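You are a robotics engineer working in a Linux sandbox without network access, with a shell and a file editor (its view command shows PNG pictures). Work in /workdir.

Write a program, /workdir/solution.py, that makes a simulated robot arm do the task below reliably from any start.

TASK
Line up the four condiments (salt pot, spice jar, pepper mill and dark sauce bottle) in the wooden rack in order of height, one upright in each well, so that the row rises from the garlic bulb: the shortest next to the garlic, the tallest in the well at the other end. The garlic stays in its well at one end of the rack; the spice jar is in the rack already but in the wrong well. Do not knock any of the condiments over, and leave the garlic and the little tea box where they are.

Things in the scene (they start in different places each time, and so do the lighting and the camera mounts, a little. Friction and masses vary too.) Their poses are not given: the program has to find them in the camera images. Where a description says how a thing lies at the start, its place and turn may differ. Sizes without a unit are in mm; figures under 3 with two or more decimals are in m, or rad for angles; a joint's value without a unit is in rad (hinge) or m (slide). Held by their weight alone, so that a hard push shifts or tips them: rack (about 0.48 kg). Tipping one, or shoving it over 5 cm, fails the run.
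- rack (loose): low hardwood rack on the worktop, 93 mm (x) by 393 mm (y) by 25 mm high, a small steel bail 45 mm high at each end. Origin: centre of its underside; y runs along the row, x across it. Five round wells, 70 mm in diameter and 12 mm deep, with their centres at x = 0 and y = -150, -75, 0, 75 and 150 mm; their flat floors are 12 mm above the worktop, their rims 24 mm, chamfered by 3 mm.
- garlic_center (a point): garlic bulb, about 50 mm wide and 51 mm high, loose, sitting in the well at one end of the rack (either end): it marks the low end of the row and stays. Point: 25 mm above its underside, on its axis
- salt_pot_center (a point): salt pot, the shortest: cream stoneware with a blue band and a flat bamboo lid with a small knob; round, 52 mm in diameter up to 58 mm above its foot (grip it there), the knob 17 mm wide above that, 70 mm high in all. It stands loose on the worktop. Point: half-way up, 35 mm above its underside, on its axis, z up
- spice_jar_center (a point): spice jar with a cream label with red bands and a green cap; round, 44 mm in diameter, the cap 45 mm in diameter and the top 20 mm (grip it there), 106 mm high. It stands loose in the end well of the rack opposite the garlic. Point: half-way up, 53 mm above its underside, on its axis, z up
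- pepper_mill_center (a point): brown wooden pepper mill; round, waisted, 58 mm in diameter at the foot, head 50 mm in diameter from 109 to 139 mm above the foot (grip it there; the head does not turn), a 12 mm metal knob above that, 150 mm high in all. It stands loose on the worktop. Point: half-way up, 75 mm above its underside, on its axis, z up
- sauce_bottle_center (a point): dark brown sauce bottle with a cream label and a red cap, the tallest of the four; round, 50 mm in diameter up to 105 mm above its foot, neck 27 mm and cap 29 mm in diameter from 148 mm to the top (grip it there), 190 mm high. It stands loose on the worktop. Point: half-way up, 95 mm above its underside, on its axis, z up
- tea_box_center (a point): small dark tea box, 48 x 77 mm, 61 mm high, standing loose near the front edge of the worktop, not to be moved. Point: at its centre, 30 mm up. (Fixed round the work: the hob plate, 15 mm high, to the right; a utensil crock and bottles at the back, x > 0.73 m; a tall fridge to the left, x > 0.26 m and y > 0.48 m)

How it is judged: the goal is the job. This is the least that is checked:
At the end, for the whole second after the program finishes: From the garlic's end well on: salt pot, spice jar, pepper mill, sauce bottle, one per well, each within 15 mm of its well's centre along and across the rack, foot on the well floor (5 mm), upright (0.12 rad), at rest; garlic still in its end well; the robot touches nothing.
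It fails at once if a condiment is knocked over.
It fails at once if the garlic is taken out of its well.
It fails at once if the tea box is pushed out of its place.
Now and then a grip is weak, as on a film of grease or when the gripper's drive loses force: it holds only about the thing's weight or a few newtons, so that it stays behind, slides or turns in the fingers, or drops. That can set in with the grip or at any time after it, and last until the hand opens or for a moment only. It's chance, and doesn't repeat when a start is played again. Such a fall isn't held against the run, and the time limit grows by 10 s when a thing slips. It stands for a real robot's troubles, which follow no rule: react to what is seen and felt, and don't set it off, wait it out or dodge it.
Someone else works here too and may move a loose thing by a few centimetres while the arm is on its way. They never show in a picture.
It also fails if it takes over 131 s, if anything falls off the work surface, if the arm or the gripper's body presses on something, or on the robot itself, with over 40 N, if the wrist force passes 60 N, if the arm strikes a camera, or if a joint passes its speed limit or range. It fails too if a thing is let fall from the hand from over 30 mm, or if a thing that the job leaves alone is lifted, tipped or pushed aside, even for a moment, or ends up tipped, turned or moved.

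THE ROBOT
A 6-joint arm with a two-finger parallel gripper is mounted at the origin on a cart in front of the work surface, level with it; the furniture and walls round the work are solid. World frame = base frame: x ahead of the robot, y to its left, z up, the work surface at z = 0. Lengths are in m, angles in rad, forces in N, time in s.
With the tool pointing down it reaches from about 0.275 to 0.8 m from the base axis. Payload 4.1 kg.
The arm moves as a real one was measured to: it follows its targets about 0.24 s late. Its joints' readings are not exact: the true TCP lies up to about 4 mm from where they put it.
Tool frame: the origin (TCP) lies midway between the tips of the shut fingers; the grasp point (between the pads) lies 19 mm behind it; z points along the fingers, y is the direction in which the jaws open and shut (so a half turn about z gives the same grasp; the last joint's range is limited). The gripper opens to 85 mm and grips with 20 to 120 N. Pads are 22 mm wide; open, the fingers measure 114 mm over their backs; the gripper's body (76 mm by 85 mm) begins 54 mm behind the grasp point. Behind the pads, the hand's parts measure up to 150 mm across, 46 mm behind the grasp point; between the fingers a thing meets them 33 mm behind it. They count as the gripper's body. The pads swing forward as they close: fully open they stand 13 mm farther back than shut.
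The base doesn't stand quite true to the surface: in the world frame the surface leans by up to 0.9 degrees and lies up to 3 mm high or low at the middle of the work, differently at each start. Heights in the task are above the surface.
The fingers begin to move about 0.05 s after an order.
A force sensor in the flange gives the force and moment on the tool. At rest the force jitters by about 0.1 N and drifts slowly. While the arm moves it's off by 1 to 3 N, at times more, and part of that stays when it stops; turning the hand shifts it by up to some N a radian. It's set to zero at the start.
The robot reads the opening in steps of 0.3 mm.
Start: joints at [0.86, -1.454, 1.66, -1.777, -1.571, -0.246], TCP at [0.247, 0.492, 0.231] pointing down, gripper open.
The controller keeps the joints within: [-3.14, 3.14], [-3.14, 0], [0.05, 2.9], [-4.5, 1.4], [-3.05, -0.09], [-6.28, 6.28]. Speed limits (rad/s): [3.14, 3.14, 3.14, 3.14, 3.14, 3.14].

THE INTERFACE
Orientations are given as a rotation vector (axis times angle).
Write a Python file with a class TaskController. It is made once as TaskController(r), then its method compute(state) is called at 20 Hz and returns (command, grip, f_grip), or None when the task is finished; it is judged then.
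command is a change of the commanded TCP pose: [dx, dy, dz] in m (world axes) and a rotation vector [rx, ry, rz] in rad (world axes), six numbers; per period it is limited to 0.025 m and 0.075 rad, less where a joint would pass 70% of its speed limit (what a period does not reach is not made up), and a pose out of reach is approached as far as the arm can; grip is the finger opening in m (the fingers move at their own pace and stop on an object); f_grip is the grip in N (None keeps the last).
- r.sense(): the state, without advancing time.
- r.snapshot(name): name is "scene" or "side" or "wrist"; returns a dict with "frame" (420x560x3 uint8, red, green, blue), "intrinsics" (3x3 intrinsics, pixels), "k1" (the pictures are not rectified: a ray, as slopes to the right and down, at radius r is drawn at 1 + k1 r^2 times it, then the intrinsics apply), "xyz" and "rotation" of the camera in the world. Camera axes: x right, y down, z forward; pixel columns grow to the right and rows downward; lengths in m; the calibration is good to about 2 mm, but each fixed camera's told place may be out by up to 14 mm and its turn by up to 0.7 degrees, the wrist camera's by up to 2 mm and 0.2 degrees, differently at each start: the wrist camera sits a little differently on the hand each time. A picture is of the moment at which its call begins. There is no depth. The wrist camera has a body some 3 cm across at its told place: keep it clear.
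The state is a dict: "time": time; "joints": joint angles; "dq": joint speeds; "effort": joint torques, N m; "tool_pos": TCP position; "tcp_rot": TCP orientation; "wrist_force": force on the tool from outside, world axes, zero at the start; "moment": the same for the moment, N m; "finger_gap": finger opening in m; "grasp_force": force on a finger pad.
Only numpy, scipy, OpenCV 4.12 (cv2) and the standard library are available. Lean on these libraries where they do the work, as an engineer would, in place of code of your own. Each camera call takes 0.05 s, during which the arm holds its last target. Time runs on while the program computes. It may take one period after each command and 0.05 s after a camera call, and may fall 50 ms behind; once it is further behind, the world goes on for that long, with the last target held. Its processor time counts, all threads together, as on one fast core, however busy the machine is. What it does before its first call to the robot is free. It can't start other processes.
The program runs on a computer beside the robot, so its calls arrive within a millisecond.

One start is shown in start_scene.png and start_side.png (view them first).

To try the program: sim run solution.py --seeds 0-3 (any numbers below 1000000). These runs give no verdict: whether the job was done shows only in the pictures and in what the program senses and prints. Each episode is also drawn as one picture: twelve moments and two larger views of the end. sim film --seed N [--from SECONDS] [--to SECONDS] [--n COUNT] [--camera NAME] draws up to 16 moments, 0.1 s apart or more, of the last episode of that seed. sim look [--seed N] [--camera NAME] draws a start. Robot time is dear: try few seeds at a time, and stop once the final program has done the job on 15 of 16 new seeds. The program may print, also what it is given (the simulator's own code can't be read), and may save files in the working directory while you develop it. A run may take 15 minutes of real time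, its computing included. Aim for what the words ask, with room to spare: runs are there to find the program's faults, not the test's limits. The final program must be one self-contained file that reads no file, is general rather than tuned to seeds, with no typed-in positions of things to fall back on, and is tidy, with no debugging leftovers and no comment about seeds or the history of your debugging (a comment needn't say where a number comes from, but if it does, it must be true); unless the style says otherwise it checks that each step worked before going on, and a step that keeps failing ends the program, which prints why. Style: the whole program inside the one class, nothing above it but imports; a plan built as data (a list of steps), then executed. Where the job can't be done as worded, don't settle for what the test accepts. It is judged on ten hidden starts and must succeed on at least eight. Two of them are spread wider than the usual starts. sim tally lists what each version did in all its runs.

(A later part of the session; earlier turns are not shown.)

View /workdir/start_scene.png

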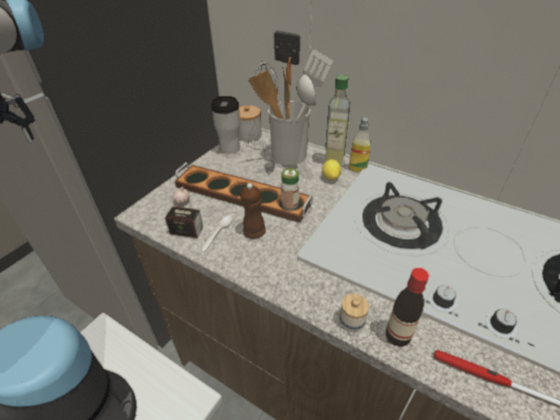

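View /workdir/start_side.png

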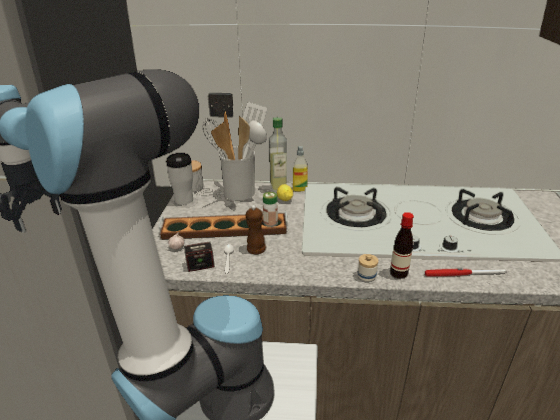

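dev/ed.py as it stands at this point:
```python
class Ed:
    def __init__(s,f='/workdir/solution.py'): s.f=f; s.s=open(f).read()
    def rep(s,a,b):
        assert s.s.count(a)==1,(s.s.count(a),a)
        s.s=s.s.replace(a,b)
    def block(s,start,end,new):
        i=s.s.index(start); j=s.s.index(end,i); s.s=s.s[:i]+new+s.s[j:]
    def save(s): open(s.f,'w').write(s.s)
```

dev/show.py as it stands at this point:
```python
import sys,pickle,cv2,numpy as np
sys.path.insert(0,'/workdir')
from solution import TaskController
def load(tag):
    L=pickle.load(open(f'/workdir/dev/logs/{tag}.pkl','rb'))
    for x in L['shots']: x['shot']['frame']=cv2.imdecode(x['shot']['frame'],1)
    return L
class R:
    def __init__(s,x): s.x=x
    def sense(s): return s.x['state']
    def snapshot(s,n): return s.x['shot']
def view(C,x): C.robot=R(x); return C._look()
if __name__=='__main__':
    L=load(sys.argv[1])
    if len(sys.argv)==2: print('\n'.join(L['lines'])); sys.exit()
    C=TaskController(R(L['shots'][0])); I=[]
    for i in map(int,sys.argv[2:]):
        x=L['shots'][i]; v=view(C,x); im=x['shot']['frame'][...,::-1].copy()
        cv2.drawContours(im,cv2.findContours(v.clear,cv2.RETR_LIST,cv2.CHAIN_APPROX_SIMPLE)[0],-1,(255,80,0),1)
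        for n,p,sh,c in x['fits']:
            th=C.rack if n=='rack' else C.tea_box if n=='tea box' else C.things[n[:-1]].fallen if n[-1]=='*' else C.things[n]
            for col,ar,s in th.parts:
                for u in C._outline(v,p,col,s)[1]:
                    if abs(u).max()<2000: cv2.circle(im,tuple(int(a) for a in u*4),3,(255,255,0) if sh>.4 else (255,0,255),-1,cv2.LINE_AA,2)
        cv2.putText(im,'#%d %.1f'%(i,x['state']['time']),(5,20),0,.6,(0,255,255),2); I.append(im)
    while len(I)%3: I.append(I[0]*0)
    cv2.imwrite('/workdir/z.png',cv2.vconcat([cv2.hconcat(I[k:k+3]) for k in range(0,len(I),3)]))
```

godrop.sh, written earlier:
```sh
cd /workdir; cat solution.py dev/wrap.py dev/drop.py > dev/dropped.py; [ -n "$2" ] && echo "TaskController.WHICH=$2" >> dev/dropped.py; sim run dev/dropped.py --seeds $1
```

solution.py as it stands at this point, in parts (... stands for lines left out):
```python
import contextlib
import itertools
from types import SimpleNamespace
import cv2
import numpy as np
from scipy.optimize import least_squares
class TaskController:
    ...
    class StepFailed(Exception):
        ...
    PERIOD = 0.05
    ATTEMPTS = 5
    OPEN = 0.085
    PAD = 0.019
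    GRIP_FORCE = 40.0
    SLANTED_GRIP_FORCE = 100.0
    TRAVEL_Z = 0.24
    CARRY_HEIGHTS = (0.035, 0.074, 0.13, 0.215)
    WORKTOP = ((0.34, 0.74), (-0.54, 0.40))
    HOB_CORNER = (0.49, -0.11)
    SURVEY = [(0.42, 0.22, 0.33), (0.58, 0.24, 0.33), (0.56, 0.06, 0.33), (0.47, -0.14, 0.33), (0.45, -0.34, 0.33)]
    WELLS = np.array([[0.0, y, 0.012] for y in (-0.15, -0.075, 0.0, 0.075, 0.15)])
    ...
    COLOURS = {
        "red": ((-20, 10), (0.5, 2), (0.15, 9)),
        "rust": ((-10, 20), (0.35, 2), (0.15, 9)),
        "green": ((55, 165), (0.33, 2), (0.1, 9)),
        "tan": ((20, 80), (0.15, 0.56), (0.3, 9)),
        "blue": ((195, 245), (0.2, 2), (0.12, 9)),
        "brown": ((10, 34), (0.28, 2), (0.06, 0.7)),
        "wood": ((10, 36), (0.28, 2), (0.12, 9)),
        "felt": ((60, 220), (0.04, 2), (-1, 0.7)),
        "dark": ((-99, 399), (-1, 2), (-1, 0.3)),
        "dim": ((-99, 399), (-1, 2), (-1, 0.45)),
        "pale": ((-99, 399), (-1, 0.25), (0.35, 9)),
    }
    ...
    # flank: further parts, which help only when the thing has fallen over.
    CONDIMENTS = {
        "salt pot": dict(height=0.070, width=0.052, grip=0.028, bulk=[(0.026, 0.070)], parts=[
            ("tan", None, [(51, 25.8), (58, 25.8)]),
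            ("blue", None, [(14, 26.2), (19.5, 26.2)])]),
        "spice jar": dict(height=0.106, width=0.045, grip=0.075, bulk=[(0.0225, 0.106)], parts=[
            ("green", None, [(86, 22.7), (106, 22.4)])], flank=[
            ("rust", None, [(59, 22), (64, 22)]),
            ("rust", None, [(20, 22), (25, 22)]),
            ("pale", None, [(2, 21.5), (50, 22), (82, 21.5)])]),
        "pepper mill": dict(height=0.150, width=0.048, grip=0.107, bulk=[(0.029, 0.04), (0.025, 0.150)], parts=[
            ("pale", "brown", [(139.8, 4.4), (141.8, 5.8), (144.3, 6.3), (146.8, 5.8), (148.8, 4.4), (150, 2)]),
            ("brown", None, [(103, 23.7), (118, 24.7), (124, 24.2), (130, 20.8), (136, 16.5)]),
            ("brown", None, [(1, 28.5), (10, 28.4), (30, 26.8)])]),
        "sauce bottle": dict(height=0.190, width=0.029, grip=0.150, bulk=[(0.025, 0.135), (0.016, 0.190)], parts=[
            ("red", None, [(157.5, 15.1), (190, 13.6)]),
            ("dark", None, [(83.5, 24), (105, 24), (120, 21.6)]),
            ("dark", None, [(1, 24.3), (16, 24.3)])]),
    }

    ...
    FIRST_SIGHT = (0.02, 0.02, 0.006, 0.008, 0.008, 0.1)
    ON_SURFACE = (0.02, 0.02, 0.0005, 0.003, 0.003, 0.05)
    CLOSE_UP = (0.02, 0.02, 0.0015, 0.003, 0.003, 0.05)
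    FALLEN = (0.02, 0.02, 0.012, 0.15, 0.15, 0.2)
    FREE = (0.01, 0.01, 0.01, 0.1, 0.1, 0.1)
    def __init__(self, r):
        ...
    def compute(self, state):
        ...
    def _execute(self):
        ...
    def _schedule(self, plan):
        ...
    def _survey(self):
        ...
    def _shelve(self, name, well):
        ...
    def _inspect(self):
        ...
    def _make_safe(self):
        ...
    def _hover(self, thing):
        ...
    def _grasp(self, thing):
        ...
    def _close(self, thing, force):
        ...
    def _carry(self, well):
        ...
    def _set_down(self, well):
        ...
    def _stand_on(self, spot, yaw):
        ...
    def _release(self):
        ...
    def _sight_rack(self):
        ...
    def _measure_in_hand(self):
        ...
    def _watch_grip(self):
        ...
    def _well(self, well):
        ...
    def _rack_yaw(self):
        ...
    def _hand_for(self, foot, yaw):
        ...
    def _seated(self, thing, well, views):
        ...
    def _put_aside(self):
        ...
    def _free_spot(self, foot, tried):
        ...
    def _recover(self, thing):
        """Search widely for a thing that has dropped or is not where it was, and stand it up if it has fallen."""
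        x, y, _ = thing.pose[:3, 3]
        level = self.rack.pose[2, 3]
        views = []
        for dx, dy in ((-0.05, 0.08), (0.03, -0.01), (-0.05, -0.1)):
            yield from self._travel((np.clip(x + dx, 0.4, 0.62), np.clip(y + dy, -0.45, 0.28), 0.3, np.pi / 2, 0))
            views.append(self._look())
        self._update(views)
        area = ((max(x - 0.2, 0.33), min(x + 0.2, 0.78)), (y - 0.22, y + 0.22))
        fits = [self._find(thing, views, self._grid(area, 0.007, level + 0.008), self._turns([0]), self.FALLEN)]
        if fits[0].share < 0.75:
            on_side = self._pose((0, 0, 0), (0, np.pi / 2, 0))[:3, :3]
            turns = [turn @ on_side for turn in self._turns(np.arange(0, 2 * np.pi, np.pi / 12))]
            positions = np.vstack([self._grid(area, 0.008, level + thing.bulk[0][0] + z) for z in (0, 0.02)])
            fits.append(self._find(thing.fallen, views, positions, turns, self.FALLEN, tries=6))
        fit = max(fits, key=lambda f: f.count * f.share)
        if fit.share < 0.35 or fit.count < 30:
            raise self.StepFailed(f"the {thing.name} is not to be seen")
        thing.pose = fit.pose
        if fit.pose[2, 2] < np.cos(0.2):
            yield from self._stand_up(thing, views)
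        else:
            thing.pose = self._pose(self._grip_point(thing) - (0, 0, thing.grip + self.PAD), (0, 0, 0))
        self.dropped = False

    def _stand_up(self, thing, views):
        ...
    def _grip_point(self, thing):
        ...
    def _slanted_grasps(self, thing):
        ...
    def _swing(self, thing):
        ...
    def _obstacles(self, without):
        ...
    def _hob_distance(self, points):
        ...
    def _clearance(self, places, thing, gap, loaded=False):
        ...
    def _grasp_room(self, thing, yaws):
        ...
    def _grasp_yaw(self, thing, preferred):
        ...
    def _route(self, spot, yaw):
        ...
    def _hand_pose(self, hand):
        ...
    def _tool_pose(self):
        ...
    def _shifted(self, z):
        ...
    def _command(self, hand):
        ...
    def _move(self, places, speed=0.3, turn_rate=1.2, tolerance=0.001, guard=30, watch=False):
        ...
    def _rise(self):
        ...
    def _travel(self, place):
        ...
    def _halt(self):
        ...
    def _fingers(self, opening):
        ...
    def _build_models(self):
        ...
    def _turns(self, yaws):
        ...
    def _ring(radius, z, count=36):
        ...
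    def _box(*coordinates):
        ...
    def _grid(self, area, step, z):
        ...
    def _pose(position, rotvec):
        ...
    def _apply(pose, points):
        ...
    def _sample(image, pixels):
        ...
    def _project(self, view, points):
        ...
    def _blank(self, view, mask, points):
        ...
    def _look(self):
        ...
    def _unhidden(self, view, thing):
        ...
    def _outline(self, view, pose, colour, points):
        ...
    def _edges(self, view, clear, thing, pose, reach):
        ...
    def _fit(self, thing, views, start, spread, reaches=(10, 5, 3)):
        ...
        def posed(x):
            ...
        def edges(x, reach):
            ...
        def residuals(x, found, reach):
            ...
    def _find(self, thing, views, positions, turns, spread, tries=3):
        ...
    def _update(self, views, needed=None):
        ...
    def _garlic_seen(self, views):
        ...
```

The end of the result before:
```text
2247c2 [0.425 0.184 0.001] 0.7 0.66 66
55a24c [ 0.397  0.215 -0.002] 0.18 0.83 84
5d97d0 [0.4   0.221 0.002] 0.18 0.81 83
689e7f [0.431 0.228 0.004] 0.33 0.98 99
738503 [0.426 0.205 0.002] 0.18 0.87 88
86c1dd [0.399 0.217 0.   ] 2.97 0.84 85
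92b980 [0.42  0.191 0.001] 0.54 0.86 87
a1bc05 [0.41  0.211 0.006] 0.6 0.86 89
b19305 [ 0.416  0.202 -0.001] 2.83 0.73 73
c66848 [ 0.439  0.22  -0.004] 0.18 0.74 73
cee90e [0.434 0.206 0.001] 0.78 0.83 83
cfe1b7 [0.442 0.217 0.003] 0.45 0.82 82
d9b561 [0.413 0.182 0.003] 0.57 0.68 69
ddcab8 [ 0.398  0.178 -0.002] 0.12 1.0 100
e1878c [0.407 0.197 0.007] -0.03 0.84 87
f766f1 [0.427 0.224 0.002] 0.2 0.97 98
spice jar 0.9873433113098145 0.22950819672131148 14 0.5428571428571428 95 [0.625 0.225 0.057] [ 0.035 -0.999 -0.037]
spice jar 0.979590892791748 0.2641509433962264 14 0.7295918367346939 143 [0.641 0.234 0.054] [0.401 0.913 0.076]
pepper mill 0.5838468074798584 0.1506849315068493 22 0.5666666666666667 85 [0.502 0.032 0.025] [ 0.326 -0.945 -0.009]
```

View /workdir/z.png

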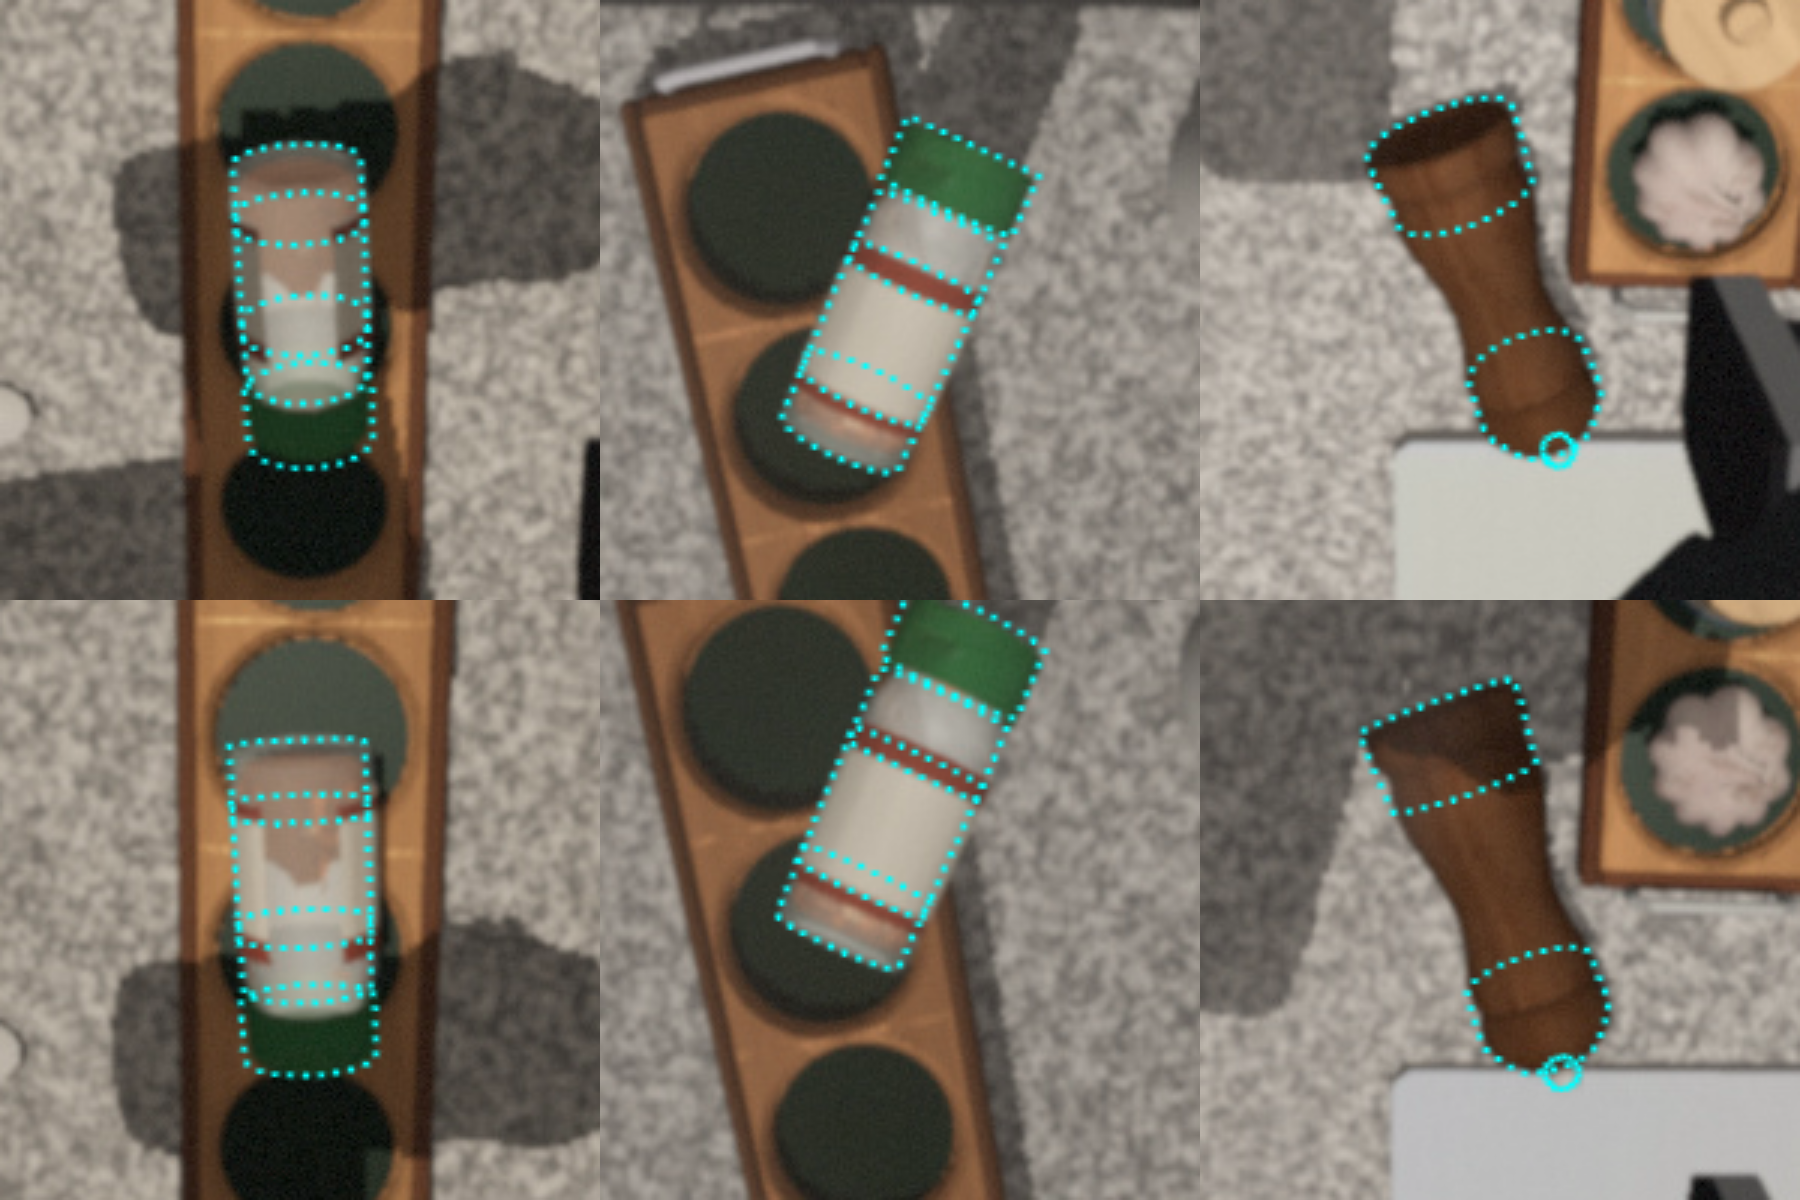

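```bash
cd /workdir; python3 - <<'E'
import sys;sys.path.insert(0,'dev')
from ed import Ed
e=Ed();rep=e.rep;block=e.block
rep("[(59, 22), (64, 22)]","[(60, 22), (66, 22)]")
rep("[(20, 22), (25, 22)]","[(14, 22), (18, 22)]")
rep("(30, 26.8)])]),","(30, 26.8)])], flank=[\n            (\"brown\", None, [(40, 24), (58, 20.5), (75, 18.3)])]),")
rep('''self.FALLEN, tries=6))
''','''self.FALLEN, tries=6))
            end_for_end = fits[1].pose @ self._pose((0, 0, thing.height - 0.008), (np.pi, 0, 0))
            fits.append(self._fit(thing.fallen, views, end_for_end, self.FALLEN))
''')
e.save()
E
OMP_NUM_THREADS=1 python3 dev/t2.py | tail -3; bash dev/godrop.sh 18-21
```

```text
spice jar 1.056760311126709 0.22950819672131148 14 0.4069767441860465 70 [0.627 0.218 0.033] [ 0.013 -0.996  0.088]
spice jar 1.0253856182098389 0.2641509433962264 14 0.8860103626943006 171 [0.641 0.233 0.052] [0.403 0.915 0.015]
pepper mill 0.8358771800994873 0.1506849315068493 22 0.6096256684491979 114 [0.503 0.031 0.028] [ 0.323 -0.945 -0.039]
seed 18: ran (124.13 s, 4.53 s of it while the program computed)
  peaks (forces smoothed over 0.04 s; joint_speed as a share of its limit): {'wrist_N': 16.24, 'joint_speed': 0.53}; upsets: ['salt_pot was moved 35 mm at 92.1 s']
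  printed:
    log 704e78
      15.2 DROP spice jar [0.625 0.257 0.112]
    15.4 s: shelve spice jar 2, attempt 1: it slipped in the fingers
    15.7 s: while putting it aside: it is out of the fingers
      35.2 stand spice jar True hand +6.6 foot +6.6
      40.1 seated spice jar True [-0.  -0.3  3.5] [-0.01 -0.01] 0.98 45
      46.0 DROP pepper mill [0.517 0.102 0.145]
    46.2 s: shelve pepper mill 3, attempt 1: it slipped in the fingers
    46.4 s: while putting it aside: it is out of the fingers
      65.4 stand pepper mill True hand +4.3 foot +4.2
      66.8 seated pepper mill True [0.3 0.2 4.6] [-0.03 -0.02] 0.83 91
      75.5 DROP sauce bottle [0.552 0.256 0.186]
    75.7 s: shelve sauce bottle 4, attempt 1: it slipped in the fingers
      77.0 stand sauce bottle True hand +3.9 foot +3.5
      87.3 stand sauce bottle True hand +3.4 foot +3.7
      88.8 seated sauce bottle True [0.8 0.6 4.4] [-0.02 -0.01] 0.84 82
      96.9 DROP salt pot [ 0.452 -0.206  0.067]
    97.1 s: shelve salt pot 1, attempt 1: it slipped in the fingers
    97.4 s: while putting it aside: it is out of the fingers
      118.2 stand salt pot True hand +1.6 foot +1.9
      119.6 seated salt pot True [ 0.1 -0.2  2.2] [-0.01  0.  ] 0.92 87
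      122.5 seated salt pot True [-0.9 -0.9  1.9] [ 0. -0.] 1.00 39
      122.5 seated spice jar True [ 0.4 -1.7  1.5] [-0.    0.01] 1.00 42
      122.5 seated pepper mill True [0.6 1.6 3. ] [-0.03 -0.03] 0.65 95
      122.5 seated sauce bottle True [2.  1.3 0.6] [-0.02 -0.01] 0.73 65
    The condiments stand in the rack in order of height.
seed 19: ran (133.9 s, 3.6 s of it while the program computed)
  peaks (forces smoothed over 0.04 s; joint_speed as a share of its limit): {'wrist_N': 27.08, 'joint_speed': 0.65}
  printed:
    log b31d7c
      15.9 DROP spice jar [0.604 0.254 0.109]
    16.1 s: shelve spice jar 2, attempt 1: it slipped in the fingers
      17.5 stand spice jar True hand +1.9 foot +2.0
    22.8 s: shelve spice jar 2, attempt 2: the grip has gone weak
      25.2 stand spice jar True hand -3.1 foot +1.7
      33.9 stand spice jar True hand +0.8 foot +1.1
      35.2 seated spice jar True [-0.  -0.9  1.5] [-0.01  0.01] 0.96 67
      43.5 DROP sauce bottle [0.57  0.234 0.186]
    43.7 s: shelve sauce bottle 4, attempt 1: it slipped in the fingers
      47.0 stand sauce bottle True hand +3.6 foot +4.4
      55.0 stand sauce bottle True hand +3.6 foot +3.9
      56.5 seated sauce bottle True [0.4 0.6 5.8] [-0.02 -0.02] 0.87 84
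      64.9 DROP salt pot [ 0.463 -0.07   0.063]
    65.1 s: shelve salt pot 1, attempt 1: it slipped in the fingers
    65.3 s: while putting it aside: it is out of the fingers
      85.2 stand salt pot True hand +1.7 foot +1.7
      86.6 seated salt pot True [ 0.3 -1.2  0.1] [0.   0.02] 0.72 68
      95.1 DROP pepper mill [ 0.455 -0.121  0.143]
    95.3 s: shelve pepper mill 3, attempt 1: it slipped in the fingers
    95.5 s: while putting it aside: it is out of the fingers
      116.2 stand pepper mill True hand +1.7 foot +1.5
      128.2 stand pepper mill True hand +4.3 foot +4.3
      129.6 seated pepper mill True [-0.2  0.3  5.6] [-0.02  0.01] 0.77 86
      132.3 seated salt pot True [ 0.4 -1.9  0.5] [-0.  0.] 1.00 38
      132.3 seated spice jar True [ 0.9 -0.7  1.3] [-0.01  0.  ] 0.88 38
      132.3 seated pepper mill True [-0.5  2.6  2.9] [-0.02 -0.  ] 0.68 102
      132.3 seated sauce bottle True [0.3 2.2 2.4] [-0.02 -0.01] 0.68 64
    The condiments stand in the rack in order of height.
seed 20: ran (143.83 s, 11.03 s of it while the program computed)
  peaks (forces smoothed over 0.04 s; joint_speed as a share of its limit): {'wrist_N': 34.57, 'joint_speed': 0.55}; upsets: ['salt_pot was moved 26 mm at 64.9 s']
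  printed:
    log 682c7c
      15.5 DROP spice jar [0.63  0.257 0.11 ]
    15.8 s: shelve spice jar 2, attempt 1: it slipped in the fingers
    16.0 s: while putting it aside: it is out of the fingers
      35.6 stand spice jar True hand +1.6 foot +1.5
    38.2 s: shelve spice jar 2, attempt 2: the hand met something
      41.6 seated spice jar True [-1.1 -1.3  1.4] [-0.01 -0.  ] 1.00 45
      46.5 DROP sauce bottle [ 0.457 -0.005  0.184]
    46.7 s: shelve sauce bottle 4, attempt 1: it slipped in the fingers
      48.2 stand sauce bottle True hand +4.1 foot +4.6
    57.4 s: shelve sauce bottle 4, attempt 2: it slipped in the fingers
      61.4 stand sauce bottle True hand +2.3 foot +2.3
      63.1 seated sauce bottle True [0.6 0.7 5.3] [-0.01 -0.01] 0.84 77
      72.3 DROP salt pot [ 0.527 -0.025  0.063]
    72.5 s: shelve salt pot 1, attempt 1: it slipped in the fingers
    72.8 s: while putting it aside: it is out of the fingers
      93.5 stand salt pot True hand +0.8 foot +0.8
      107.2 stand salt pot True hand +1.1 foot +1.8
      108.5 seated salt pot True [-0.1 -1.3  1.9] [-0.01  0.02] 0.91 87
      118.2 DROP pepper mill [0.517 0.039 0.142]
    118.4 s: shelve pepper mill 3, attempt 1: the grip has gone weak
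    118.7 s: while putting it aside: it is out of the fingers
    125.3 s: shelve pepper mill 3, attempt 2: it has fallen where the hand has no room
    130.5 s: shelve pepper mill 3, attempt 3: it has fallen where the hand has no room
    135.6 s: shelve pepper mill 3, attempt 4: it has fallen where the hand has no room
    140.8 s: shelve pepper mill 3, attempt 5: it has fallen where the hand has no room
    Stopped: 'shelve pepper mill 3' keeps failing.
seed 21: ran (125.63 s, 4.48 s of it while the program computed)
  peaks (forces smoothed over 0.04 s; joint_speed as a share of its limit): {'wrist_N': 18.88, 'joint_speed': 0.53}
  printed:
    log e83598
      15.8 DROP spice jar [0.609 0.275 0.108]
    16.0 s: shelve spice jar 2, attempt 1: it slipped in the fingers
    16.3 s: while putting it aside: it is out of the fingers
      36.5 stand spice jar True hand +0.1 foot +0.0
      41.6 seated spice jar True [-0.8 -0.4  0.6] [0.01 0.01] 0.98 44
      47.8 DROP sauce bottle [0.544 0.19  0.183]
    48.0 s: shelve sauce bottle 4, attempt 1: it slipped in the fingers
      51.4 stand sauce bottle True hand +5.7 foot +5.7
      60.9 stand sauce bottle True hand +2.7 foot +3.0
      62.4 seated sauce bottle True [-0.3 -0.5  4.4] [0.01 0.  ] 0.96 95
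      70.8 DROP pepper mill [0.527 0.16  0.14 ]
    71.0 s: shelve pepper mill 3, attempt 1: it slipped in the fingers
    71.2 s: while putting it aside: it is out of the fingers
      90.5 stand pepper mill True hand +3.8 foot +4.1
      91.8 seated pepper mill True [ 0.1 -0.3  4.6] [ 0.01 -0.01] 0.87 97
      101.1 DROP salt pot [0.502 0.04  0.061]
    101.3 s: shelve salt pot 1, attempt 1: it slipped in the fingers
    101.5 s: while putting it aside: it is out of the fingers
      119.8 stand salt pot True hand +2.1 foot +2.1
      121.2 seated salt pot True [0.3 1.1 0.5] [ 0.01 -0.  ] 0.93 88
      124.1 seated salt pot True [1.3 0.3 0.5] [0. 0.] 1.00 38
      124.1 seated spice jar True [1.5 0.  0.6] [-0.    0.01] 1.00 44
      124.1 seated pepper mill True [0.9 0.6 2.8] [ 0.   -0.01] 0.88 132
      124.1 seated sauce bottle True [0.6 0.4 0.6] [0.01 0.01] 0.79 74
    The condiments stand in the rack in order of height.
seed 18 drawn, picture: /workdir/pics/film_35_18.png
seed 19 drawn, picture: /workdir/pics/film_35_19.png
seed 20 drawn, picture: /workdir/pics/film_35_20.png
seed 21 drawn, picture: /workdir/pics/film_35_21.png
4 run
```

```bash
cd /workdir; sim film --seed 20 --from 21 --to 39 --n 16 --camera scene; sim film --seed 20 --from 78 --to 96 --n 16 --camera scene;  python3 -c "
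import cv2,glob
F=sorted(glob.glob('pics/part_*_20.png'));print(F)
cv2.imwrite('z.png',cv2.vconcat([cv2.imread(f) for f in F[-2:]]+[cv2.imread('pics/film_35_20.png')[675:]]))"; python3 - <<'E'
import pickle,numpy as np
np.set_printoptions(precision=3,suppress=True,linewidth=160)
L=pickle.load(open('dev/logs/682c7c.pkl','rb'))
for st,h,n in L['ticks'][::3]:
    if 35<st['time']<39.5: print(round(st['time'],2),h,st['tool_pos'],st['wrist_force'].round(1),round(st['finger_gap'],3))
for t in ('682c7c','b31d7c'):
  L=pickle.load(open(f'dev/logs/{t}.pkl','rb'))
  print([(round(st['time'],1),st['wrist_force'].round()) for st,h,n in L['ticks'] if np.linalg.norm(st['wrist_force'])>20][::3])
E
```

View /workdir/z.png

```text
picture: /workdir/pics/part_1_20.png
picture: /workdir/pics/part_2_20.png
['pics/part_1_20.png', 'pics/part_2_20.png']
35.15 [ 0.653  0.152  0.096  1.69  -0.948] [0.653 0.152 0.1  ] [-2.2 -1.1 -3.9] 0.042
35.3 [ 0.653  0.152  0.094  1.69  -0.948] [0.653 0.152 0.098] [-2.2 -1.  -3.8] 0.042
35.45 [ 0.653  0.152  0.096  1.69  -0.948] [0.653 0.152 0.096] [-3.2 -0.8  1.6] 0.042
35.6 [ 0.653  0.152  0.096  1.69  -0.948] [0.654 0.152 0.096] [-3.2 -0.4  4.1] 0.042
35.97 [ 0.653  0.152  0.096  1.69  -0.948] [0.653 0.152 0.096] [-2.1 -1.  -3.3] 0.048
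36.12 [ 0.653  0.152  0.096  1.69  -0.948] [0.653 0.152 0.096] [-1.8 -1.  -3.5] 0.07
36.27 [ 0.653  0.152  0.096  1.69  -0.948] [0.653 0.152 0.096] [-1.6 -0.8 -3.3] 0.085
36.42 [ 0.653  0.152  0.108  1.69  -0.948] [0.653 0.152 0.096] [-2.  -1.  -3.5] 0.085
36.57 [ 0.653  0.152  0.14   1.69  -0.948] [0.653 0.152 0.1  ] [-2.3 -1.2 -4.5] 0.085
36.72 [ 0.653  0.152  0.188  1.69  -0.948] [0.653 0.152 0.119] [-4.7 -2.  -6. ] 0.085
36.87 [ 0.653  0.152  0.228  1.69  -0.948] [0.654 0.152 0.153] [-1.  -0.  -4.1] 0.085
37.02 [ 0.653  0.152  0.24   1.69  -0.948] [0.654 0.152 0.195] [-2.1 -0.4 -3.7] 0.085
37.17 [ 0.653  0.152  0.24   1.69  -0.948] [0.654 0.152 0.224] [-2.4 -0.9 -3.2] 0.085
37.32 [ 0.653  0.152  0.24   1.646 -0.934] [0.653 0.152 0.235] [-2.2 -0.7 -3.6] 0.085
37.47 [ 0.653  0.152  0.24   1.533 -0.899] [0.653 0.152 0.238] [-2.2 -0.9 -3.8] 0.085
37.62 [ 0.653  0.153  0.24   1.363 -0.847] [0.654 0.152 0.239] [-1.9 -1.3 -4.9] 0.085
37.77 [ 0.653  0.153  0.24   1.181 -0.79 ] [0.655 0.153 0.239] [-2.4  0.4 -2.6] 0.085
37.92 [ 0.653  0.154  0.24   1.011 -0.737] [0.655 0.153 0.239] [-21.7   2.6   0.3] 0.085
38.07 [ 0.653  0.154  0.239  1.011 -0.737] [0.655 0.154 0.239] [-0.   1.3 -2.6] 0.085
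38.22 [ 0.653  0.154  0.239  1.011 -0.737] [0.654 0.153 0.239] [ 0.7  1.6 -2.4] 0.085
38.37 [ 0.653  0.154  0.239  1.011 -0.737] [0.654 0.154 0.239] [ 0.6  0.7 -2.5] 0.085
38.52 [ 0.653  0.154  0.239  1.011 -0.737] [0.654 0.154 0.239] [ 0.4  1.2 -3.1] 0.085
38.67 [ 0.653  0.154  0.24   1.011 -0.737] [0.653 0.154 0.239] [ 0.5  1.1 -3. ] 0.085
38.82 [ 0.653  0.154  0.24   1.011 -0.737] [0.653 0.154 0.24 ] [ 0.3  1.3 -3.1] 0.085
38.97 [ 0.653  0.154  0.24   0.935 -0.714] [0.653 0.154 0.24 ] [ 0.4  1.2 -3.2] 0.085
39.12 [ 0.653  0.155  0.24   0.803 -0.673] [0.653 0.154 0.24 ] [-0.3  0.7 -2.6] 0.085
39.27 [ 0.653  0.155  0.24   0.615 -0.615] [0.653 0.155 0.24 ] [ 0.4  0.1 -2.6] 0.085
39.42 [ 0.653  0.156  0.24   0.445 -0.562] [0.653 0.155 0.239] [ 2.3  0.2 -2.2] 0.085
[(37.9, array([-22.,   3.,   0.])), (100.5, array([-8., -6., 27.]))]
[(62.1, array([-2.,  4., 25.])), (116.1, array([-3.,  1., 28.]))]
```

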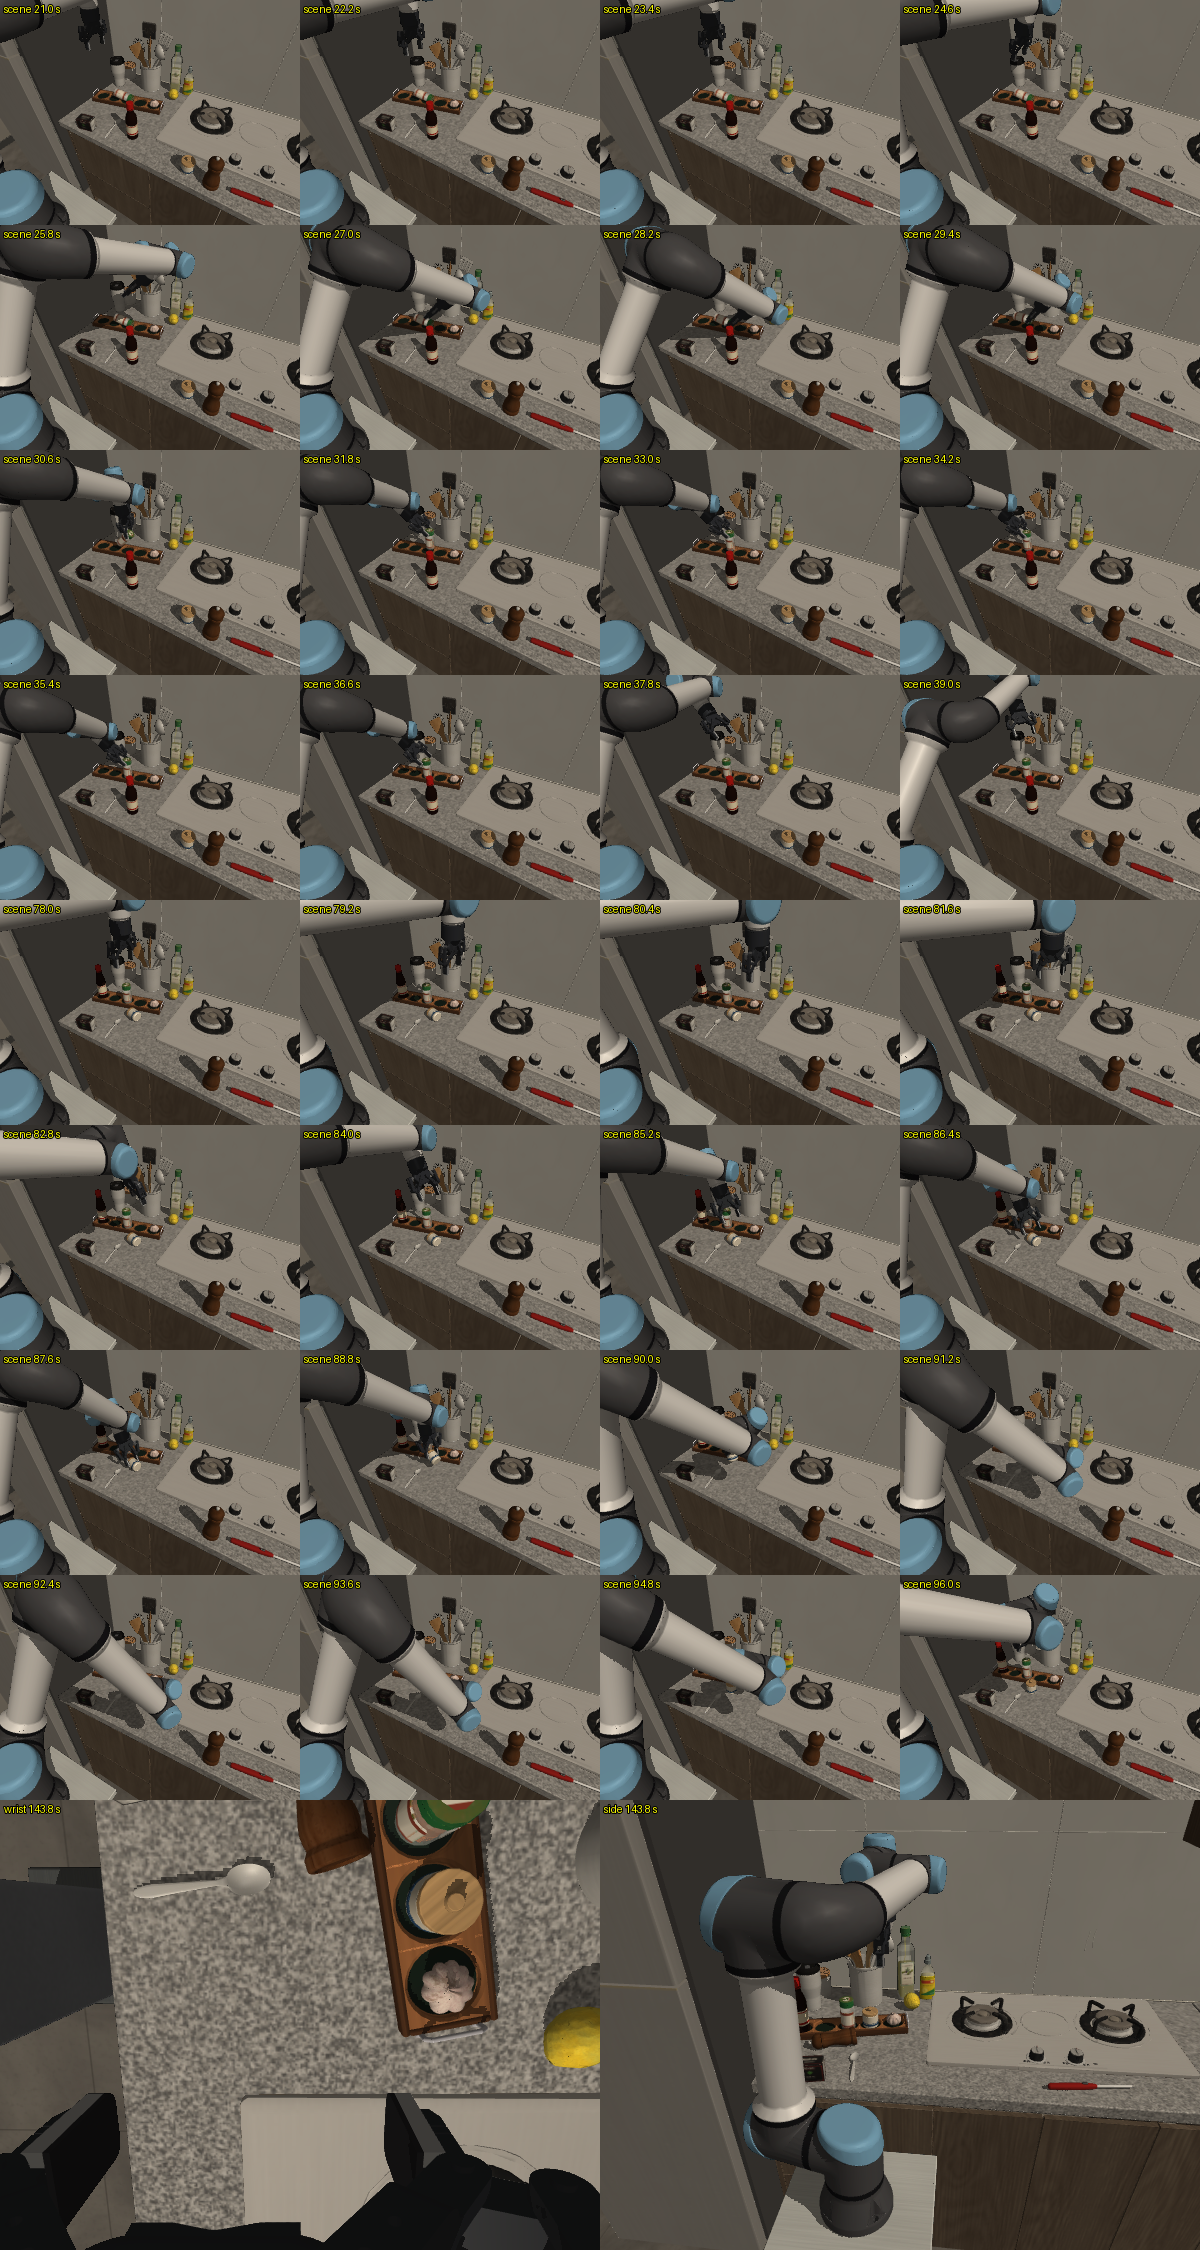

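```bash
cd /workdir; python3 - <<'E'
import pickle,numpy as np,glob
from scipy.spatial.transform import Rotation as R
np.set_printoptions(precision=3,suppress=True,linewidth=160)
L=pickle.load(open('dev/logs/682c7c.pkl','rb'))
T=[st for st,h,n in L['ticks'] if 37.7<st['time']<38.2]
for st in T:
    F=st['wrist_force']-T[0]['wrist_force'];M=st['moment']-T[0]['moment'];z=R.from_rotvec(st['tcp_rot']).apply([0,0,1])
    if np.linalg.norm(F)>8: r=np.cross(F,M)/(F@F);print(st['time'],F,'about tcp',st['tool_pos']+r,'about flange',st['tool_pos']-.1733*z+r)
# largest reach of knuckles toward the back in contact-free normal operation
for f in sorted(glob.glob('dev/logs/*.pkl')):
    L=pickle.load(open(f,'rb'));P=[]
    for st,h,n in L['ticks']:
        if abs(h[4])>.1 or st['finger_gap']<.08: continue
        p=st['tool_pos']+R.from_rotvec(st['tcp_rot']).apply([[0,.075,-.065],[0,-.075,-.065]]);p=p[p[:,0].argmax()]
        if .03<p[1]<.3 and p[2]<.33: P.append(np.r_[p,st['wrist_force'][0]])
    if P: P=np.array(P);print(f,P[P[:,0].argmax()])
E
python3 dev/show.py 682c7c | awk '$1>118 && $1<126' | grep -E "mill" | tail -12| cut -c1-140
```

```text
37.9167 [-19.688   2.274   3.738] about tcp [0.614 0.004 0.116] about flange [0.645 0.128 0.233]
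37.9667 [-40.097   8.971   5.234] about tcp [0.606 0.019 0.109] about flange [0.644 0.139 0.229]
dev/logs/08b077.pkl [0.771 0.03  0.263 2.052]
dev/logs/2247c2.pkl [0.696 0.045 0.29  0.042]
dev/logs/4f3242.pkl [0.68  0.073 0.305 2.516]
dev/logs/55a24c.pkl [0.7   0.295 0.305 4.677]
dev/logs/5d97d0.pkl [0.72  0.03  0.308 1.037]
dev/logs/682c7c.pkl [0.743 0.106 0.259 3.413]
dev/logs/689e7f.pkl [0.704 0.085 0.288 0.594]
dev/logs/704e78.pkl [0.704 0.293 0.304 3.664]
dev/logs/72b57a.pkl [ 0.675  0.205  0.305 -2.494]
dev/logs/738503.pkl [ 0.685  0.3    0.297 -0.293]
dev/logs/86c1dd.pkl [ 0.707  0.115  0.258 -5.077]
dev/logs/92b980.pkl [ 0.71   0.096  0.29  -0.367]
dev/logs/a1bc05.pkl [ 0.714  0.076  0.288 -0.714]
dev/logs/b19305.pkl [ 0.747  0.126  0.244 -0.938]
dev/logs/b31d7c.pkl [0.682 0.247 0.281 0.526]
dev/logs/c66848.pkl [ 0.686  0.297  0.308 -0.715]
dev/logs/cee90e.pkl [ 0.679  0.299  0.28  -2.1  ]
dev/logs/cfe1b7.pkl [0.704 0.293 0.304 3.693]
dev/logs/d9b561.pkl [0.7   0.231 0.27  1.384]
dev/logs/ddcab8.pkl [0.679 0.07  0.258 3.336]
dev/logs/e1878c.pkl [ 0.715  0.068  0.26  -0.325]
dev/logs/e83598.pkl [ 0.686  0.267  0.259 -0.522]
dev/logs/e8565b.pkl [ 0.709  0.073  0.29  -0.775]
dev/logs/f766f1.pkl [0.702 0.089 0.258 1.395]
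125.31 #274 fit pepper mill [572.9  37.7  30.8] [0. 0.] d [ 1.3 -1.7 -0. ] 0.05 10
125.31 #274 fit pepper mill [566.9  67.3  30.8] [0. 0.] d [ 3.4 -4.1 -0. ] 0.05 10
125.31 #274 fit pepper mill [564.9 202.    7.2] [-0.059  0.024] d [10.9 -2.4 -1.5] 0.26 26
125.31 #274 fit pepper mill [566.1 161.9  10.7] [-0.133 -0.005] d [19.1 -0.4  2. ] 0.22 33
125.31 #274 fit pepper mill [549.  228.6   3. ] [0.004 0.074] d [  2.  -10.7  -5.6] 0.22 19
125.31 #274 fit pepper mill [542.5 250.6  30.5] [ 0.268 -0.962] d [4.5 3.3 0.8] 0.32 62
125.31 #274 fit pepper mill [582.3 120.2  23.1] [-0.318  0.948] d [ 4.3  0.8 -6.5] 0.58 103
125.31 #274 fit pepper mill [547.2 136.3  23.7] [0.913 0.405] d [ 1.2  0.9 -6. ] 0.19 33
125.31 #274 fit pepper mill [565.8 198.9  41.9] [ 0.47  -0.882] d [ 3.8 -0.4 -7.8] 0.15 33
125.31 #274 fit pepper mill [538.6 216.6  35.8] [ 0.505 -0.859] d [  0.6  -6.8 -13.9] 0.21 51
125.31 #274 fit pepper mill [550.7 152.9  67.5] [ 0.984 -0.177] d [-3.3 -6.5 17.8] 0.22 38
125.31 #274 fit pepper mill [541.8 251.2  33.9] [ 0.276 -0.961] d [ 4.8 -3.6 10.5] 0.33 64
```

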